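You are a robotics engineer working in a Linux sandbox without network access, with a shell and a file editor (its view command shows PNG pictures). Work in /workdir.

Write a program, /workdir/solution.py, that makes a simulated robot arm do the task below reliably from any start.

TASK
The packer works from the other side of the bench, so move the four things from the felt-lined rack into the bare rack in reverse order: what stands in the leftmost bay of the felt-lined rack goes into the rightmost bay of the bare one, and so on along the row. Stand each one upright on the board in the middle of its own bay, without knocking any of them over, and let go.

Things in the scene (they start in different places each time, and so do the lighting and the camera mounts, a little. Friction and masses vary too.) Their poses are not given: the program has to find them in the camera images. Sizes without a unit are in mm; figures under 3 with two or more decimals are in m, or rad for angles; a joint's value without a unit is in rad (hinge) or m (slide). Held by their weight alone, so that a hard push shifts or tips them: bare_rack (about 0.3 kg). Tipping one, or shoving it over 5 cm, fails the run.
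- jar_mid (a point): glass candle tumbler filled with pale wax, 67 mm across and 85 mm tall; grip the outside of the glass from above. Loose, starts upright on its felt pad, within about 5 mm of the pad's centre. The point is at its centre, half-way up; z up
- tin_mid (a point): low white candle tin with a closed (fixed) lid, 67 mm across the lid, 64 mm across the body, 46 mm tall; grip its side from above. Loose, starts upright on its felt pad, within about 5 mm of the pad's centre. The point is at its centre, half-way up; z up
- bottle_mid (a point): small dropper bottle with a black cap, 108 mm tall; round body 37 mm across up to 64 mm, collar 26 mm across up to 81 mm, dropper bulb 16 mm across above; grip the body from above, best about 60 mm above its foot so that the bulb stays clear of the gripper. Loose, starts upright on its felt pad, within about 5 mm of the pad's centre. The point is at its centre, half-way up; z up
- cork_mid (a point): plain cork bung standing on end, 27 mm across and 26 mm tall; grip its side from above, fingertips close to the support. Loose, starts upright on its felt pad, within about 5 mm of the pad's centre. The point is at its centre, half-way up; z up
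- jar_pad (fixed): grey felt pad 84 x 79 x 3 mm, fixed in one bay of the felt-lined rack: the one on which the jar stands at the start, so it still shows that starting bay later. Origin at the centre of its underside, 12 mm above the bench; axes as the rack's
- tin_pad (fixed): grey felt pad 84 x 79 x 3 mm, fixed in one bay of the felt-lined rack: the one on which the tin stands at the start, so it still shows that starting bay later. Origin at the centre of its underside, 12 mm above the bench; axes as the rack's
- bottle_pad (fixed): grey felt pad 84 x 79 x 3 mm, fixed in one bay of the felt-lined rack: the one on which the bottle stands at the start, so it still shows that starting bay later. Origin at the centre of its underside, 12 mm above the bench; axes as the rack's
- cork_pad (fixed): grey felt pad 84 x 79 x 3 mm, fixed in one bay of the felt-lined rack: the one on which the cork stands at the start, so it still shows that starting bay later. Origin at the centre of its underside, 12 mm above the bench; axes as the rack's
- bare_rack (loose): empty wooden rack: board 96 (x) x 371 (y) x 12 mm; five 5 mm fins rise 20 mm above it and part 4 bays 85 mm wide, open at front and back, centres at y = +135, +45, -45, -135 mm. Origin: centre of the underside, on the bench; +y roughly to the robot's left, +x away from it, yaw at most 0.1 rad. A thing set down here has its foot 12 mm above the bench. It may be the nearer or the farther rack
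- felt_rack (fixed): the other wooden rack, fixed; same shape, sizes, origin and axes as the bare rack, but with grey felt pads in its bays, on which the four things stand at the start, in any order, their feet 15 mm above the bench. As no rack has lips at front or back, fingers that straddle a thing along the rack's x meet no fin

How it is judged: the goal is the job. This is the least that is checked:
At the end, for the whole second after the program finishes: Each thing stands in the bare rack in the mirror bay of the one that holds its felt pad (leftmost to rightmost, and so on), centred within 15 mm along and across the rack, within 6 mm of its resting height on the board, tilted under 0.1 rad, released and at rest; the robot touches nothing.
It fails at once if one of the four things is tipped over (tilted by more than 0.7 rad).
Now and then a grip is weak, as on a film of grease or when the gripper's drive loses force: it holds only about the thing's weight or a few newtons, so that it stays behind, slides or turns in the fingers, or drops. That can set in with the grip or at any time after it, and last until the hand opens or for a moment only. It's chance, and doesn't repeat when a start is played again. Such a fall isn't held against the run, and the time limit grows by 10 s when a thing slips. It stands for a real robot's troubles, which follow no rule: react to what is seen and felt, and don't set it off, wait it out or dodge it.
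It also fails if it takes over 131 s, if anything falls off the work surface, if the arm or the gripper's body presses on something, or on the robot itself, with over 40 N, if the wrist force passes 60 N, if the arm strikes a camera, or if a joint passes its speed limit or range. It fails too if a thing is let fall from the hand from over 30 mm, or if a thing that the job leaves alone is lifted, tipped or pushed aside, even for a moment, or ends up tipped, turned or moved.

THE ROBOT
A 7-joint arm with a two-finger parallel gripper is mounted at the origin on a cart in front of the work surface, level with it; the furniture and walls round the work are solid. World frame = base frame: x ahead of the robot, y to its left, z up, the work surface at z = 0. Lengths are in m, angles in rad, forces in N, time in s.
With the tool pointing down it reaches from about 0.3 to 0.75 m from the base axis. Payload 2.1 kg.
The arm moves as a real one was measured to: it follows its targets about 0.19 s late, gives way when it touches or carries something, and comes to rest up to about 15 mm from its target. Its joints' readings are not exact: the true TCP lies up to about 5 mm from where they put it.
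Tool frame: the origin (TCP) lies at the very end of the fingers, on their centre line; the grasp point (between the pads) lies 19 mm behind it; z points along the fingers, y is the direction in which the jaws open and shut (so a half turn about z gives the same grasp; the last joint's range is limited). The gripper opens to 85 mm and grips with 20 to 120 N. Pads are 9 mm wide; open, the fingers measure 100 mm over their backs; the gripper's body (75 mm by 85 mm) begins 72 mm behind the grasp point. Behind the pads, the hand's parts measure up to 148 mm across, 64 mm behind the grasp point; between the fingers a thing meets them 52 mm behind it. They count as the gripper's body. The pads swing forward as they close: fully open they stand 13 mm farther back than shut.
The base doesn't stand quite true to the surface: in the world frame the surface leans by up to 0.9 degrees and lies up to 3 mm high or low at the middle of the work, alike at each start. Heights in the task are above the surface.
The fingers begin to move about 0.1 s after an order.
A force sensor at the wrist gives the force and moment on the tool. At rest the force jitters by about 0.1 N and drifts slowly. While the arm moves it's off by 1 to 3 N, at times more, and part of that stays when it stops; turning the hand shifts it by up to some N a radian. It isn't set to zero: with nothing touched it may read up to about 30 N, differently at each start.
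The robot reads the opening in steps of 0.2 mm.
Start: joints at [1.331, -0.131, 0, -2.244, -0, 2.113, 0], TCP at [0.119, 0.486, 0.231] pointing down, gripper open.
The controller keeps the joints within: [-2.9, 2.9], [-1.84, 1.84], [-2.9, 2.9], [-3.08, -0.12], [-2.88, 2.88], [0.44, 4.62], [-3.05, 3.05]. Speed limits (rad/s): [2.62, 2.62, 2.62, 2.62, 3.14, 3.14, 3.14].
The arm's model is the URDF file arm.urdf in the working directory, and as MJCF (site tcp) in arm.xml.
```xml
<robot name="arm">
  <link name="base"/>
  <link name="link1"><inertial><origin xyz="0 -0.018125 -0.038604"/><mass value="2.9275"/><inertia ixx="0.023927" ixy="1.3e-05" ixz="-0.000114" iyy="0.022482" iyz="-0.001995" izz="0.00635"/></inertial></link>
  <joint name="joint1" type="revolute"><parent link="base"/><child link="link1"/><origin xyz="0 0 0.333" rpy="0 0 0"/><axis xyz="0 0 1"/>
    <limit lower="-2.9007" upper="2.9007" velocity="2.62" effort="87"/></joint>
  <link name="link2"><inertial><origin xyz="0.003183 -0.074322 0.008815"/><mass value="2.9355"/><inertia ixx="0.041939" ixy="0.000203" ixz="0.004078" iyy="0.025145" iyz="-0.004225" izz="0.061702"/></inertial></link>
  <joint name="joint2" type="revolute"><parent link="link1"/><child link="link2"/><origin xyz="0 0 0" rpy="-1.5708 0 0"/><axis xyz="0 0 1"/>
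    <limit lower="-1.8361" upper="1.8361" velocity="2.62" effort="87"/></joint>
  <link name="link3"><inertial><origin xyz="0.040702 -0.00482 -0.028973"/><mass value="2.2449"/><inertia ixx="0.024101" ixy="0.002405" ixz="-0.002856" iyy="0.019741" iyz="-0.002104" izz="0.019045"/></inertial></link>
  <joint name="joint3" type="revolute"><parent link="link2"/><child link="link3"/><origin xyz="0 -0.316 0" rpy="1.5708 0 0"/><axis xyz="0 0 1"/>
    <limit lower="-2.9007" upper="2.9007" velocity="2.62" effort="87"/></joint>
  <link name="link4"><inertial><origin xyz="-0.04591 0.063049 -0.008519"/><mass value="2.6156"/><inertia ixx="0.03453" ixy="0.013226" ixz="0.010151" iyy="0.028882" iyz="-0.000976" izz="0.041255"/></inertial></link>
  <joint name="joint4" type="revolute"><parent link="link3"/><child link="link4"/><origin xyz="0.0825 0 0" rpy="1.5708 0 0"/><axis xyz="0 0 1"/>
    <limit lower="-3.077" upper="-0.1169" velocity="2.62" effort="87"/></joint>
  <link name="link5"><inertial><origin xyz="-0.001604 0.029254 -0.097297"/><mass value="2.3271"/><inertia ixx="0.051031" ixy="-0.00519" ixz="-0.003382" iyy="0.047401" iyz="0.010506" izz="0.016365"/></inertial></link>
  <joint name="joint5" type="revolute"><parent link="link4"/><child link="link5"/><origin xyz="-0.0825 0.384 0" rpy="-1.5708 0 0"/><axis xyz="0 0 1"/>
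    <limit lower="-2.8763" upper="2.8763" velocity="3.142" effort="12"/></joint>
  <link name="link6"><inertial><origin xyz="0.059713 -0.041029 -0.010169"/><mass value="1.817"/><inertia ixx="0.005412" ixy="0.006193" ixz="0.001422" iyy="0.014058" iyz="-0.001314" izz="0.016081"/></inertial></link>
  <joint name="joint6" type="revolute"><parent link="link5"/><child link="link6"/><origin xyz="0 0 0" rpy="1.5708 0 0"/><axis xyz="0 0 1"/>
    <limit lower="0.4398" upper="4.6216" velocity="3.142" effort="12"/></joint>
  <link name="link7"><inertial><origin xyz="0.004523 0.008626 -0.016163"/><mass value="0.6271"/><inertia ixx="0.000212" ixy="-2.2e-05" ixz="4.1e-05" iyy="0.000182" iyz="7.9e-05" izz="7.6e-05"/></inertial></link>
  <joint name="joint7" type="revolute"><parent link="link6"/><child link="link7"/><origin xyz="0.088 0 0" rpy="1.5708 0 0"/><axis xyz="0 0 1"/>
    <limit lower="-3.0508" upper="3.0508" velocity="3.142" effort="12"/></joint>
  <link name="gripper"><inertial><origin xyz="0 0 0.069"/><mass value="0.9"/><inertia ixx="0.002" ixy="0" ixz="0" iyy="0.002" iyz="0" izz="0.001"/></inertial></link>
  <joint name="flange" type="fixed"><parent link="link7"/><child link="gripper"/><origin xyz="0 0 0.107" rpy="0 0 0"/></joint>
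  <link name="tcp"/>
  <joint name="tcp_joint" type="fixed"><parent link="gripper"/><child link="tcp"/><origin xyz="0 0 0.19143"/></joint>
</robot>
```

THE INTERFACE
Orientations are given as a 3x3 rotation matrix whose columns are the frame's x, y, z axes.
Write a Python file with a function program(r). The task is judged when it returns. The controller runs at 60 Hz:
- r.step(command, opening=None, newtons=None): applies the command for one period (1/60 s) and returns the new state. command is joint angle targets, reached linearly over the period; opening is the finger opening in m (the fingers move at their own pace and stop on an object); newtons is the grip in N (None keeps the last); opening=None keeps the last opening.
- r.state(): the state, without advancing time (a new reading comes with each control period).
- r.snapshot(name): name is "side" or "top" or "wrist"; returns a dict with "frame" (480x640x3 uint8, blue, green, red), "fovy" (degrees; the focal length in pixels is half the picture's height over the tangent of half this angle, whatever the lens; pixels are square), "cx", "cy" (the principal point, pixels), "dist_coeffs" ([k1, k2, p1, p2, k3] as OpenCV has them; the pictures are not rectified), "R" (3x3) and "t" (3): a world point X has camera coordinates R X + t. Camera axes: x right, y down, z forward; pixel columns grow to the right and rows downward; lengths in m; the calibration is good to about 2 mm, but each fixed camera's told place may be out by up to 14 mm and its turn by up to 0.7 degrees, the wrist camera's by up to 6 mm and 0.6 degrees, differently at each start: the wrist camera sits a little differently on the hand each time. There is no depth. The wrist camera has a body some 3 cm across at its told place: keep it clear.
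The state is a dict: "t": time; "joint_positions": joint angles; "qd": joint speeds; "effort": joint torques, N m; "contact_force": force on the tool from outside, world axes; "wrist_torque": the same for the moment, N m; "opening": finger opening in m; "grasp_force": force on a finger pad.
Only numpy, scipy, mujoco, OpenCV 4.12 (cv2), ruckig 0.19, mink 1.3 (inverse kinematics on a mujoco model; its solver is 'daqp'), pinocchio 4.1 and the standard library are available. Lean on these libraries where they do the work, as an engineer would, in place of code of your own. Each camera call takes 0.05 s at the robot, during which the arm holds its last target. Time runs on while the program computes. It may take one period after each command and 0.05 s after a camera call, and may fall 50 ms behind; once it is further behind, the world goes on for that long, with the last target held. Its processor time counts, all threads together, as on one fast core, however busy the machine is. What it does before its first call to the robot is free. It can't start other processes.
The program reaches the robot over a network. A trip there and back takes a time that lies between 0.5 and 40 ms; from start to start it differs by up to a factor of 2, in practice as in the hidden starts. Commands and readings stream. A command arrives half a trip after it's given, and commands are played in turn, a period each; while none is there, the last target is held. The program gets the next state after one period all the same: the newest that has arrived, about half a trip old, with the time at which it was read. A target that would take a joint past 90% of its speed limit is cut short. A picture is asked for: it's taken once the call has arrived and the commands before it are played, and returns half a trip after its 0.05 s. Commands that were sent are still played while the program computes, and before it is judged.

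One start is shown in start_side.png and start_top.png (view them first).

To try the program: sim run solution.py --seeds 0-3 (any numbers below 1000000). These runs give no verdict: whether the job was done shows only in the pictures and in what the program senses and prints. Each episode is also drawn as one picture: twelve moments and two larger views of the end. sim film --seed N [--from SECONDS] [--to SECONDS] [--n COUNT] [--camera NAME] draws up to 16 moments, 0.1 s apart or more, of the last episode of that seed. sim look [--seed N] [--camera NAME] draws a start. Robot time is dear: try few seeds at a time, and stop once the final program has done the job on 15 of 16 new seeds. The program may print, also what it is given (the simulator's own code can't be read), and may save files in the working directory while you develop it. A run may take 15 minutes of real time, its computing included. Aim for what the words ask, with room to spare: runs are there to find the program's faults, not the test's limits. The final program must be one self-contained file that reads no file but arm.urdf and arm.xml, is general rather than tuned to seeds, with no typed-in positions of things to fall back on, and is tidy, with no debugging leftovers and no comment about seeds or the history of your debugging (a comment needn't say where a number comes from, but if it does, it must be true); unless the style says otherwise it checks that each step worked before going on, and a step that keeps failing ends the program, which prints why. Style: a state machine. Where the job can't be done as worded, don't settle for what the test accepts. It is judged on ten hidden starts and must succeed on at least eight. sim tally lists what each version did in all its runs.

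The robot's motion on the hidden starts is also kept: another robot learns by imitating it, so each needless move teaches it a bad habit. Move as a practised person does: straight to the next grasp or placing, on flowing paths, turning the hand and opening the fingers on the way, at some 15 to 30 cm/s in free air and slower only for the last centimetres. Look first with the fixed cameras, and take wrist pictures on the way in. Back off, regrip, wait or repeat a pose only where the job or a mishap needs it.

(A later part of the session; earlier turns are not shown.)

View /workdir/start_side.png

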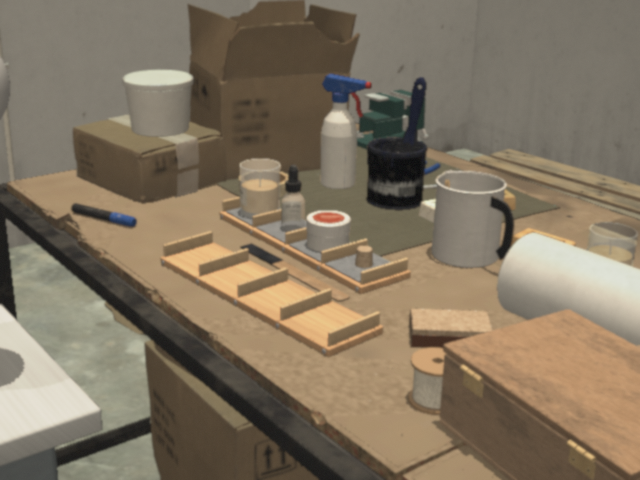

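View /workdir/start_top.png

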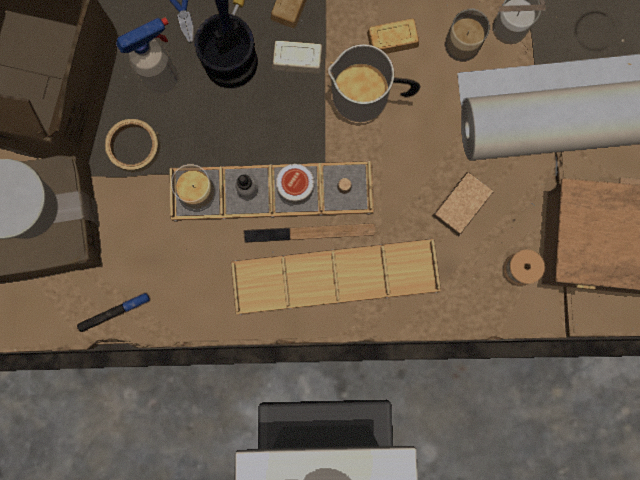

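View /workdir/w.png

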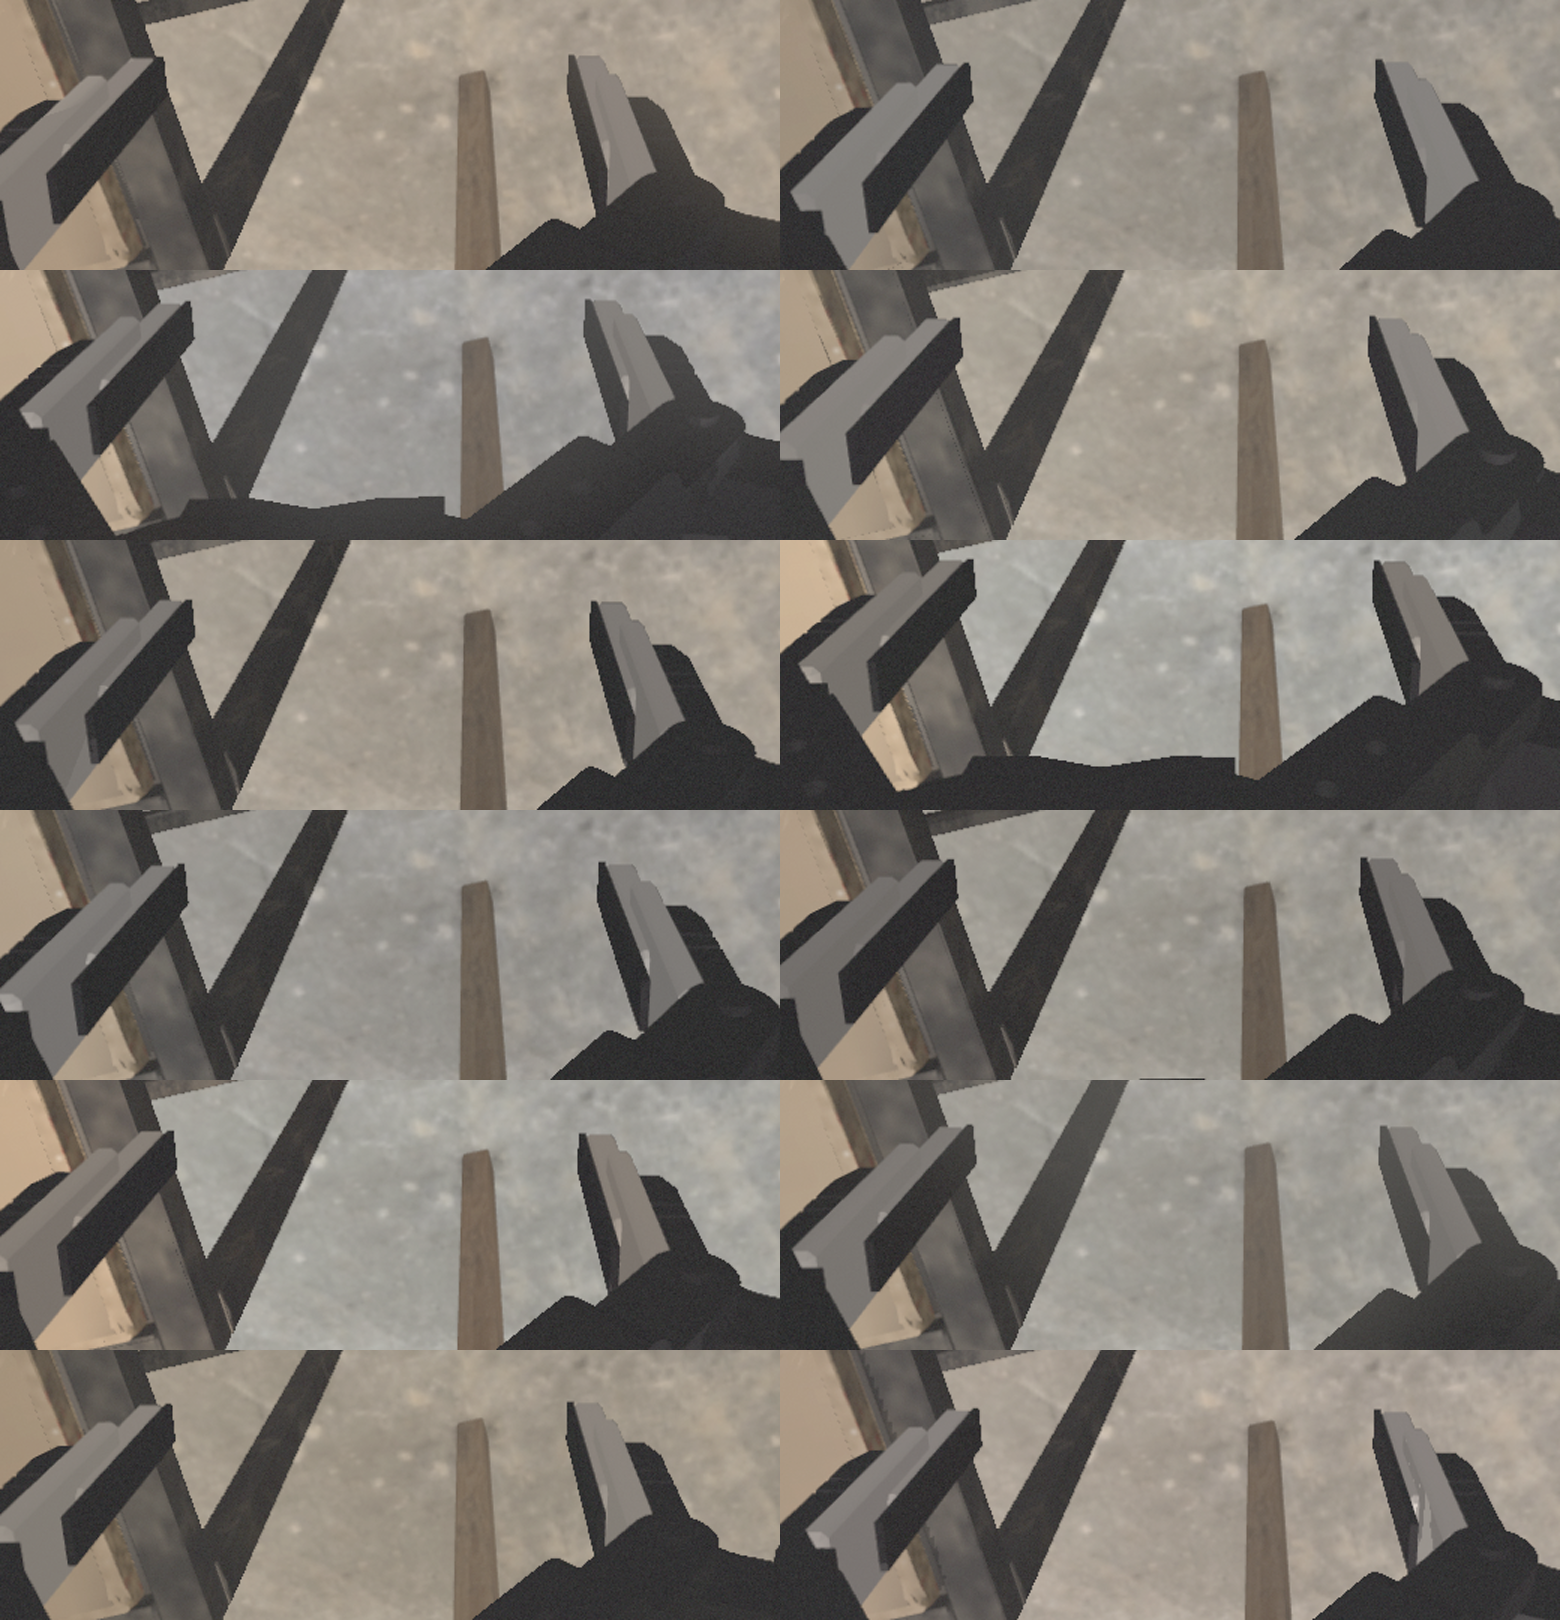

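```bash
cd /workdir; cat > v0.py <<'E'
import numpy as np,cv2
BAYS=np.array([.135,.045,-.045,-.135]); FINS=np.array([.18,.09,0,-.09,-.18])
class View:
    def __init__(s,d):
        s.img=d['frame'];f=240/np.tan(np.radians(d['fovy'])/2)
        s.f=f;s.c=np.array([d['cx'],d['cy']]);s.k=np.array(d['dist_coeffs'],float);s.R=np.array(d['R']);s.t=np.array(d['t'])
    def proj(s,X):
        P=X@s.R.T+s.t;n=P[...,:2]/P[...,2:];r2=(n**2).sum(-1,keepdims=True)
        return s.c+s.f*n*(1+s.k[0]*r2)
    def plan(s,x0,x1,y0,y1,z,res):
        X,Y=np.meshgrid(np.arange(x0,x1,res),np.arange(y0,y1,res),indexing='ij')
        uv=s.proj(np.dstack([X,Y,X*0+z])).astype(np.float32)
        return cv2.remap(s.img,uv,None,cv2.INTER_LINEAR,borderMode=cv2.BORDER_REPLICATE)
def wood(im):
    im=im.astype(np.float32);return (im[...,2]+im[...,1])/2-im[...,0]
def templ(felt,yaw,res):
    X,Y=np.meshgrid(np.arange(-28,29)*res,np.arange(-75,76)*res,indexing='ij')
    x=np.abs(X*np.cos(yaw)+Y*np.sin(yaw));y=np.abs(-X*np.sin(yaw)+Y*np.cos(yaw))
    board=(x<.048)&(y<.1855)
    if felt:
        dy=np.abs((y%.09)-.045)
        pad=(x<.042)&(dy<.0395)&(y<.18)
        pos=board&~pad;neg=pad&(np.hypot(x,dy)>.036)
    else:
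        pos=board&((x>.036)|(y>.165));neg=~board&(x<.06)&(y<.2)
    return (pos/pos.sum()-neg/neg.sum()).astype(np.float32)
def find(v):
    res=.003;W=wood(v.plan(.2,.9,-.5,.5,.015,res));out=[]
    for felt in (1,0):
        best=[]
        for yaw in np.arange(-.12,.121,.02):
            S=cv2.filter2D(W,-1,templ(felt,yaw,res))
            i,j=np.unravel_index(S.argmax(),S.shape);sc=S[i,j]
            S[max(i-20,0):i+20,max(j-100,0):j+100]=0
            best.append((sc,.2+i*res,-.5+j*res,yaw,S.max()))
        b=max(best);out.append((*b[:4],max(k[4] for k in best)))
    return np.array(out)
if __name__=='__main__':
    import pickle,glob,time
    np.set_printoptions(precision=3,suppress=True,linewidth=200)
    for f in sorted(glob.glob('data/s_*')):
        t=time.process_time();print(find(View(pickle.load(open(f,'rb'))['top'])).ravel(),time.process_time()-t)
E
python v0.py
```

```text
[41.766  0.605  0.058  0.08  12.184 30.191  0.437  0.097 -0.02  13.732] 0.4146090710000001
[37.036  0.629  0.025 -0.1    9.445 22.786  0.446 -0.023 -0.08  11.419] 0.41444036399999984
[37.569  0.614  0.034  0.     9.284 19.766  0.437  0.076  0.    13.164] 0.44412994699999997
[39.899  0.614  0.031  0.02  10.006 27.959  0.44  -0.068 -0.06  11.971] 0.43454279299999987
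[38.598  0.626 -0.005  0.02  10.705 28.372  0.455 -0.065 -0.08  13.467] 0.42475248
[35.462  0.608  0.034 -0.04  10.195 15.473  0.452  0.055 -0.1   13.055] 0.39646204900000015
[30.426  0.614  0.091  0.     9.684 15.293  0.446  0.061  0.06  10.763] 0.40111541000000006
[37.565  0.62   0.094 -0.04  12.578 23.105  0.452  0.07   0.08  11.149] 0.39208104799999965
[33.315  0.62   0.04  -0.04  10.721 14.88   0.38  -0.251  0.    13.57 ] 0.3842208020000002
[35.955  0.641  0.106  0.04   9.493 25.875  0.467 -0.041  0.08  13.188] 0.37081564999999994
[42.795  0.629  0.043  0.1   11.678 27.264  0.443 -0.008 -0.02  11.05 ] 0.3793992269999995
[36.914  0.596  0.079  0.    10.449 30.521  0.425 -0.095 -0.08  13.893] 0.42298342499999997
[36.965  0.617  0.028 -0.08  10.667 22.69   0.446  0.091 -0.08  11.875] 0.36770769800000025
[41.87   0.626  0.112 -0.06  12.708 29.301  0.467  0.073 -0.1   11.987] 0.4187171480000007
```

```bash
cd /workdir; python - <<'E'
s=open('v0.py').read()
s=s.replace("W=wood(v.plan(.2,.9,-.5,.5,.015,res));out=[]","P=v.plan(.25,.85,-.42,.42,.015,res);out=[]")
s=s.replace("        best=[]\n","        best=[];W=wood(P) if felt else 60*np.log(P[...,1]+10.).astype(np.float32)\n        if not felt:\n            i=int((out[0][1]-.25)/res)\n")
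s=s.replace(".2+i*res,-.5+j*res",".25+i*res,-.42+j*res")
open('v0.py','w').write(s)
E
python v0.py
cat > exp1.py <<'E'
import pickle,time,numpy as np,mujoco,mink
from ruckig import Ruckig,InputParameter,OutputParameter,Result
E
sed '/^if __name__/,$d' v0.py >> exp1.py; cat >> exp1.py <<'E'
m=mujoco.MjModel.from_xml_path('arm.xml');cfg=mink.Configuration(m);d=mujoco.MjData(m)
task=mink.FrameTask('tcp','site',1,1,lm_damping=1e-6);post=mink.PostureTask(m,[0,0,.02,0,0,0,0]);post.set_target(np.zeros(7))
def fk(q):
    d.qpos[:]=q;mujoco.mj_kinematics(m,d);return d.site_xpos[0].copy(),d.site_xmat[0].reshape(3,3).copy()
def ik(p):
    c,s=np.cos(p[3]),np.sin(p[3]);R=np.array([[c,s,0],[s,-c,0],[0,0,-1.]])
    task.set_target(mink.SE3.from_rotation_and_translation(mink.SO3.from_matrix(R),p[:3]))
    for _ in range(2): cfg.integrate_inplace(mink.solve_ik(cfg,[task,post],1,'daqp',1e-8,limits=[]),1)
    return cfg.q.copy()
def program(r):
    top=r.snapshot('top');w0=r.snapshot('wrist');side=r.snapshot('side');rk=find(View(top));print(rk)
    st=r.state();cfg.update(st['joint_positions']);p,R=fk(st['joint_positions'])
    otg=Ruckig(4,1/60);inp=InputParameter(4);out=OutputParameter(4)
    inp.current_position=[*p,np.arctan2(R[1,0],R[0,0])];inp.max_velocity=[.25,.25,.2,1];inp.max_acceleration=[.8,.8,.8,3];inp.max_jerk=[5,5,5,20]
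    log=[];pics=[]
    def go(t,hold=.8,every=0):
        inp.target_position=list(t);n=0;k=0
        while n<hold*60:
            if otg.update(inp,out)!=Result.Working:n+=1
            out.pass_to_input(inp);q=ik(np.array(out.new_position));s=r.step(q);log.append((out.new_position,q,s,time.process_time()));k+=1
            if every and k%every==0 and not n: pics.append((r.snapshot('wrist'),s,r.state()))
        pics.append((r.snapshot('wrist'),s,r.state()))
    f=rk[0,1:4];b=rk[1,1:4];h=np.pi/2
    go([f[0],f[1]+.135,.19,h],every=30)
    go([f[0],f[1]+.045,.14,h])
    go([f[0],f[1]-.045,.14,h])
    go([f[0],f[1]-.135,.14,h])
    go([b[0],b[1]+.135,.14,h],every=30)
    go([b[0],b[1]+.135,.07,h])
    go([b[0],b[1]-.135,.14,h])
    pickle.dump(dict(top=top,side=side,w0=w0,rk=rk,log=log,pics=pics),open(f'data/e_{time.time_ns()}.pkl','wb'))
E
sim run exp1.py --seeds 2,13
```

```text
[40.407  0.607  0.057  0.08  11.797 29.709  0.25   0.108  0.    28.552] 0.36880488600000005
[33.56   0.628  0.027 -0.1    9.879 19.958  0.262  0.177 -0.02  19.063] 0.326448226
[34.503  0.616  0.033  0.    10.604 31.039  0.25   0.396  0.    25.829] 0.36775727999999996
[40.691  0.613  0.03   0.02   9.452 27.25   0.25   0.159  0.02  25.225] 0.3811392320000002
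[41.205  0.625 -0.003  0.02   9.717 21.927  0.391 -0.393  0.    20.439] 0.3648783849999999
[35.893  0.61   0.033 -0.04  11.245 28.332  0.25  -0.405  0.    24.844] 0.36436600499999994
[30.485  0.616  0.09   0.     9.784 27.753  0.25   0.336  0.02  22.854] 0.3416976009999999
[39.172  0.619  0.096 -0.04  12.117 23.365  0.388 -0.405  0.    20.87 ] 0.3485421849999999
[35.506  0.619  0.042 -0.04  11.249 27.264  0.25  -0.42   0.02  26.45 ] 0.3744867639999998
[39.065  0.64   0.105  0.04   9.62  22.232  0.394 -0.42   0.    21.115] 0.357295621
[43.244  0.628  0.042  0.1   12.1   29.473  0.25  -0.417  0.02  24.86 ] 0.35047608200000013
[36.003  0.595  0.078  0.    10.339 24.495  0.259 -0.417  0.    24.21 ] 0.33324651199999966
[37.893  0.619  0.027 -0.08  10.414 28.874  0.25  -0.399  0.02  25.092] 0.30261846299999995
[38.702  0.625  0.114 -0.06  13.156 17.621  0.394 -0.363  0.    16.766] 0.2971986539999998
seed 2: ran (16.82 s, 0.2 s of it while the program computed)
  peaks (forces smoothed over 0.04 s; joint_speed as a share of its limit): {'wrist_N': 1.63, 'joint_speed': 0.29}
  printed:
    [[ 4.12049484e+01  6.25000000e-01 -3.00000000e-03  2.00000000e-02
       9.71694660e+00]
     [ 2.19269772e+01  3.91000000e-01 -3.93000000e-01  2.77555756e-17
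       2.04388695e+01]]
seed 13: ran (17.42 s, 0.79 s of it while the program computed)
  peaks (forces smoothed over 0.04 s; joint_speed as a share of its limit): {'wrist_N': 1.7, 'joint_speed': 0.27}
  printed:
    [[ 3.87018814e+01  6.25000000e-01  1.14000000e-01 -6.00000000e-02
       1.31557274e+01]
     [ 1.76205597e+01  3.94000000e-01 -3.63000000e-01  2.77555756e-17
       1.67659111e+01]]
seed 2 drawn, picture: /workdir/pics/film_16_2.png
seed 13 drawn, picture: /workdir/pics/film_16_13.png
2 run
```

```bash
cd /workdir; cat > an1.py <<'E'
import pickle,glob,cv2,numpy as np,mujoco
np.set_printoptions(precision=1,suppress=True,linewidth=200)
m=mujoco.MjModel.from_xml_path('arm.xml');d=mujoco.MjData(m)
def fk(q):
    d.qpos[:]=q;mujoco.mj_kinematics(m,d);return d.site_xpos[0].copy(),d.site_xmat[0].reshape(3,3).copy()
for k,f in enumerate(sorted(glob.glob('data/e_*'))):
    E=pickle.load(open(f,'rb'));L=E['log']
    print(len(L),np.median(np.diff([l[3] for l in L]))*1e3)
    for l in L[::12]:
        p,R=fk(l[2]['joint_positions']);print('%.2f'%l[2]['t'],np.array(l[0][:3])*1e3,(p-l[0][:3])*1e3,(l[2]['joint_positions']-l[1])*1e3,l[2]['contact_force']) if k==0 else 0
    for pic,s0,s1 in E['pics']:
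        p,R=fk(s1['joint_positions']);c=-np.array(pic['R']).T@pic['t'];print(round(s0['t'],3),round(s1['t'],3),R.T@(c-p)*1e3,list(pic.keys())[-1])
    im=[p[0]['frame'] for p in E['pics']][2:11]
    cv2.imwrite(f'w{k}.png',np.vstack([np.hstack(im[i:i+3]) for i in (0,3)]))
E
python an1.py; python -c "import matplotlib"
```

View /workdir/w0.png

View /workdir/w1.png

```text
857 1.5633934999998989
0.49 [118.7 485.4 231.2] [-0.  0.  0.] [ 0.   0.2  0.   0.3  0.  -0.4  0. ] [-1.7 15.7  4.3]
0.69 [127.  477.6 228.5] [-8.3  7.8  2.6] [20.1 14.  -0.  22.7  0.  -9.2 34.9] [-1.7 15.7  4.5]
0.89 [163.9 456.5 225. ] [-38.7  23.    2. ] [ 89.3  37.   -0.   47.9   0.  -20.6 119.7] [-3.4 15.6  4. ]
1.16 [213.8 435.  221.5] [-37.7  18.9  -1. ] [ 90.9  24.   -4.3  28.    0.  -24.7 122.3] [-0.7 14.7  4.7]
1.36 [263.8 413.6 218.1] [-48.4  22.3   1. ] [114.7   0.5  -6.1   7.3   0.  -25.1 148.4] [-3.  17.5  4.1]
1.62 [313.8 392.1 214.6] [-35.2  10.4   3.1] [ 76.1 -33.7  -6.9 -27.2   0.  -15.6 104.4] [-0.6 17.7  4.5]
1.82 [363.8 370.7 211.2] [-49.2  10.8   2.5] [ 94.7 -69.8  -8.7 -71.8   0.   -5.4 127.1] [-3.7 16.3  5.4]
2.02 [413.8 349.2 207.7] [-58.8  14.2   4. ] [ 104.7  -98.1   -8.7 -105.6    0.     3.8  135.9] [ 0.3 14.6  2.5]
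2.29 [463.8 327.8 204.2] [-44.9   7.1   3.3] [  67.9  -94.2   -8.7 -110.3    0.    16.1   98. ] [-0.9 13.9  5.2]
2.49 [513.8 306.3 200.8] [-57.5  14.8   3.3] [  84.4 -123.1   -8.7 -155.7    0.    37.6  115.3] [-1.6 16.7  5.6]
2.76 [563.8 284.9 197.3] [-41.7   9.2   3.3] [  54.  -113.7   -8.7 -156.     0.    61.2   79.1] [-1.9 16.   4.8]
2.96 [608.  263.4 193.8] [-46.3  12.6   2. ] [  56.8 -127.9   -8.7 -187.1    0.    76.    88.2] [-1.  16.3  4.7]
3.16 [624.6 249.4 190.4] [-26.5  10.1   2.9] [  38.2  -81.1   -8.7 -118.9    0.    53.8   68.8] [-3.5 16.7  5.9]
3.36 [625. 249. 190.] [-4.7 -4.7 -2.5] [  4.8 -28.8  -8.7 -53.7   0.   37.8  22.3] [-1.2 15.3  3.8]
3.56 [625. 249. 190.] [-1.4 -4.  -4.6] [  1.9 -14.   -6.6 -36.2   0.   32.4  15.1] [-1.5 15.9  4.4]
3.76 [625. 249. 190.] [-1.6 -2.  -3.2] [  1.9 -13.7  -3.7 -32.    0.   29.1  15.1] [-1.8 16.   4.5]
3.96 [625. 249. 190.] [-1.5 -1.9 -2.9] [  1.9 -13.7  -3.7 -31.3   0.   28.4  15.1] [-1.6 15.7  4.4]
4.22 [625. 247. 188.] [-1.5  0.  -1. ] [  4.6 -13.   -3.7 -25.    0.   22.7  17.8] [-1.6 15.7  4.3]
4.42 [625.  222.7 172.8] [-1.4 23.4 13.2] [ 37.3   1.5  -3.7  35.3   0.  -24.7  49.6] [-1.6 15.7  5.6]
4.62 [625.  182.1 155.8] [-1.2 43.9 18.4] [ 67.9  24.1  -3.7  88.    0.  -70.3  78.9] [-2.4 15.6  4.7]
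4.82 [625.  160.3 141.3] [ 3.2 23.5 12. ] [ 37.4  23.8  -3.8  72.6   0.  -62.1  52.1] [-2.4 14.3  4.8]
5.02 [625. 159. 140.] [ 3.3 -2.8 -2.5] [ -1.5  23.1  -3.8  32.9   0.  -26.4  16.2] [-1.9 13.8  3.8]
5.22 [625. 159. 140.] [ 2.2 -2.9 -5.4] [ -3.7  23.1  -1.4  24.7   0.  -17.8  13. ] [-1.5 15.9  4.4]
5.47 [625. 159. 140.] [ 2.2 -1.2 -5.2] [ -2.9  23.    0.2  24.7   0.  -16.5  13. ] [-1.8 15.8  4.6]
5.67 [625. 159. 140.] [ 2.2 -1.2 -5.2] [ -2.9  23.    0.2  24.7   0.  -16.5  13. ] [-1.6 15.6  4.5]
5.94 [625.  158.2 140. ] [ 2.2 -0.4 -5.2] [ -1.6  23.6   0.2  25.6   0.  -16.8  14.3] [-1.7 15.8  4.6]
6.14 [625.  138.8 140. ] [ 2.2 18.8 -5.2] [ 27.4  36.4   0.2  45.4   0.  -23.7  43.1] [-1.5 16.3  4.5]
6.34 [625.   98.4 140. ] [ 3.  45.2 -5.7] [ 68.7  51.4  -0.1  66.8   0.  -30.3  82.2] [-1.2 17.2  4.3]
6.54 [625.   71.8 140. ] [ 5.1 29.8 -6. ] [ 47.9  45.3  -2.3  56.4   0.  -26.7  62.9] [ 1.4 15.7  4.7]
6.74 [625.  69. 140.] [ 5.  -0.7 -5.3] [  1.   32.4  -2.9  38.4   0.  -21.7  19.7] [-2.1 13.4  3.5]
6.94 [625.  69. 140.] [ 3.6 -3.3 -4.8] [ -4.4  26.7  -1.4  30.8   0.  -19.6  13. ] [-2.2 16.3  4. ]
7.14 [625.  69. 140.] [ 3.  -1.3 -5. ] [ -2.9  25.7   0.3  29.    0.  -18.7  13. ] [-1.2 15.8  4.5]
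7.34 [625.  69. 140.] [ 2.9 -1.3 -5.1] [ -2.9  25.7   0.3  28.7   0.  -18.4  13. ] [-1.2 15.5  4.5]
7.61 [625.   68.8 140. ] [ 2.9 -1.  -5.1] [ -2.5  25.8   0.3  28.8   0.  -18.4  13.4] [-1.2 15.6  4.5]
7.81 [625.   54.2 140. ] [ 2.9 13.5 -5.1] [ 20.5  29.7   0.3  34.7   0.  -20.3  36.4] [-1.1 15.9  4.6]
8.01 [625.   15.2 140. ] [ 2.9 42.8 -5.3] [ 67.5  33.4   0.3  39.5   0.  -21.6  81.2] [-1.1 16.9  4.5]
8.21 [625.  -15.9 140. ] [ 3.6 34.8 -5.3] [ 57.4  28.8  -1.8  32.4   0.  -19.2  71.7] [-2.  16.   3.9]
8.41 [625. -21. 140.] [ 3.2  2.1 -5.1] [  6.6  26.8  -3.   30.    0.  -18.6  24.7] [-1.7 15.5  3.8]
8.61 [625. -21. 140.] [ 2.8 -4.2 -5.1] [ -4.2  26.5  -2.2  29.5   0.  -18.6  13.2] [-1.5 15.9  4.5]
8.81 [625. -21. 140.] [ 2.8 -1.7 -5.2] [ -2.9  26.2   0.3  29.    0.  -18.5  13.2] [-1.8 15.9  4.3]
9.01 [625. -21. 140.] [ 2.7 -1.6 -5.1] [ -2.7  26.    0.4  28.9   0.  -18.5  13.2] [-1.5 15.5  4.6]
9.28 [625. -21. 140.] [ 2.8 -1.5 -5.1] [ -2.7  26.1   0.4  29.    0.  -18.5  13.2] [-1.5 15.6  4.4]
9.47 [614.7 -31.3 140. ] [12.8  8.7 -5.2] [ 14.5  52.9   0.4  69.1   0.  -31.7  30.4] [-1.3 15.7  4.5]
9.68 [575.7 -67.9 140. ] [44.3 39.  -6.7] [ 70.5 133.    0.3 180.6   0.  -64.   84.4] [-0.1 17.3  3.9]
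9.94 [ 525.7 -110.6  140. ] [52.1 31.3 -8.2] [ 74.6 150.5  -3.5 191.4   0.  -63.3  90.2] [-1.7 14.6  5.7]
10.14 [ 475.7 -153.3  140. ] [62.1 38.  -6.8] [105.2 161.8  -4.4 198.6   0.  -61.1 119.7] [ 0.5 15.   4.7]
10.40 [ 426.8 -195.8  140. ] [44.8 24.1 -6.3] [ 87.7 118.2  -6.7 132.4   0.  -42.2 101.5] [-1.6 15.3  5.3]
10.60 [ 397.6 -224.4  140. ] [32.  20.1 -4.7] [ 78.7  79.9  -9.   85.6   0.  -31.7  91.6] [-1.7 14.5  4.6]
10.80 [ 394. -228.  140.] [ 7.4  1.8 -4. ] [ 20.   39.2  -9.   38.9   0.  -23.2  31.9] [-2.5 15.5  4. ]
11.00 [ 394. -228.  140.] [ 0.3 -1.9 -3.3] [  4.8  24.1  -8.5  22.5   0.  -19.2  15.1] [-1.7 15.8  4.3]
11.20 [ 394. -228.  140.] [ 0.6 -0.6 -3.5] [  4.8  22.9  -5.5  20.4   0.  -17.7  15.1] [-1.2 15.8  4.2]
11.40 [ 394. -228.  140.] [ 0.7 -0.5 -3.6] [  4.8  22.9  -5.2  20.3   0.  -17.4  15.1] [-1.5 15.8  4.4]
11.67 [ 394.  -228.   139.9] [ 0.7 -0.5 -3.4] [  4.8  22.7  -5.2  20.4   0.  -17.7  15.1] [-1.5 15.7  4.4]
11.87 [ 394.  -228.   127.6] [ 0.7 -0.5  8.6] [  4.8  -1.5  -5.3  30.2   0.  -50.9  15.1] [-1.3 15.9  4.4]
12.07 [ 394.  -228.    93.7] [-0.1 -0.  35.3] [   4.8  -69.8   -5.2   33.7    0.  -113.2   15.1] [-1.9 15.2  4.9]
12.27 [ 394.  -228.    71.5] [-2.5  1.3 29.2] [  4.8 -73.1  -5.2  10.1   0.  -88.8  15.1] [-2.3 14.9  4.5]
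12.47 [ 394. -228.   70.] [-4.4  2.3  3.2] [  4.8 -12.3  -5.2  -0.1   0.  -27.   15.1] [-0.9 16.5  4.2]
12.67 [ 394. -228.   70.] [-4.4  2.3 -3.2] [  4.8   4.5  -5.2  -0.1   0.  -12.4  15.1] [-1.4 15.5  4.7]
12.87 [ 394. -228.   70.] [-4.  2. -3.] [  4.8   4.5  -5.2  -0.1   0.  -10.6  15.1] [-1.2 15.7  4.8]
13.07 [ 394. -228.   70.] [-3.9  2.  -3. ] [  4.8   4.5  -5.2  -0.1   0.  -10.4  15.1] [-1.5 15.6  4.6]
13.33 [ 394.  -228.5   70.5] [-3.9  2.5 -3.5] [ 5.7  5.1 -5.2 -1.1  0.  -8.9 16. ] [-1.6 15.5  4.6]
13.53 [ 394.  -245.4   79.4] [ -3.6  19.1 -12.2] [ 37.1   5.1  -5.2 -32.2   0.   22.9  46.9] [-1.5 15.8  4. ]
13.73 [ 394.  -289.8   89.8] [ -0.2  48.8 -15.6] [  90.3  -34.2   -5.2 -100.1    0.    68.2   97.7] [-0.  17.3  4.9]
13.93 [ 394.  -339.8  100.2] [ -1.9  56.8 -10.1] [  91.9  -81.    -5.2 -147.5    0.    82.5  101.5] [-1.2 16.4  5.4]
14.13 [ 394.  -389.8  110.6] [-4.6 55.5 -6.6] [  76.1 -105.    -5.2 -172.9    0.    88.9   88.6] [-2.9 15.3  5.2]
14.33 [ 394.  -439.8  120.9] [-5.5 56.5 -6.9] [  67.  -117.7   -5.2 -195.9    0.    98.8   79.8] [-0.9 14.9  3.4]
14.53 [ 394.  -482.8  131.3] [-5.7 51.1 -7.5] [  53.6 -116.3   -5.2 -199.4   -0.   102.4   66. ] [-1.1 15.8  3.1]
14.73 [ 394.  -497.7  139.7] [-6.1 23.2 -6.8] [  21.3  -64.1   -5.2 -120.5    0.    73.9   34.6] [-2.1 16.   5.6]
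14.93 [ 394. -498.  140.] [-4.4  4.  -2.2] [  3.9 -24.1  -5.2 -46.4   0.   36.7  17.1] [-1.6 14.5  5. ]
15.13 [ 394. -498.  140.] [-2.2  2.2 -2.2] [  3.7 -14.2  -4.1 -30.7   0.   28.   16.5] [-1.5 15.9  4.5]
15.33 [ 394. -498.  140.] [-2.   2.3 -2.5] [  3.7 -13.1  -3.8 -29.5   0.   26.7  16.5] [-1.6 15.9  4.5]
15.53 [ 394. -498.  140.] [-2.   2.3 -2.4] [  3.7 -13.1  -3.8 -29.2   0.   26.4  16.5] [-1.5 16.1  4.4]
0.975 1.042 [ -68.2  -32.3 -172.4] t
1.542 1.608 [ -65.6  -34.1 -172. ] t
2.108 2.175 [ -66.4  -34.3 -172. ] t
2.675 2.742 [ -65.7  -34.  -172.3] t
4.025 4.083 [ -70.6  -20.8 -171.3] t
5.775 5.842 [ -70.6  -20.8 -171.3] t
7.475 7.542 [ -70.6  -20.8 -171.3] t
9.175 9.242 [ -70.6  -20.8 -171.3] t
9.742 9.808 [ -60.6  -13.2 -172. ] t
10.308 10.367 [ -60.8   -9.9 -171.4] t
11.55 11.617 [ -70.6  -20.8 -171.3] t
13.183 13.25 [ -70.6  -20.8 -171.3] t
15.6 15.667 [ -70.6  -20.8 -171.3] t
858 1.5574920000001047
0.833 0.9 [ -65.7  -35.3 -172.8] t
1.4 1.467 [ -62.5  -37.6 -172. ] t
1.967 2.025 [ -63.2  -34.2 -172. ] t
2.525 2.592 [ -61.7  -36.5 -172.5] t
3.875 3.942 [ -70.6  -20.8 -171.3] t
5.575 5.642 [ -70.6  -20.8 -171.3] t
7.275 7.342 [ -70.6  -20.8 -171.3] t
8.975 9.033 [ -70.6  -20.8 -171.3] t
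9.533 9.6 [ -62.5  -12.6 -173.3] t
10.1 10.167 [ -63.4   -5.6 -171.4] t
11.367 11.433 [ -70.6  -20.8 -171.3] t
13.0 13.067 [ -70.6  -20.8 -171.3] t
15.417 15.475 [ -70.6  -20.8 -171.3] t
Traceback (most recent call last):
  File "<string>", line 1, in <module>
    import matplotlib
ModuleNotFoundError: No module named 'matplotlib'
```

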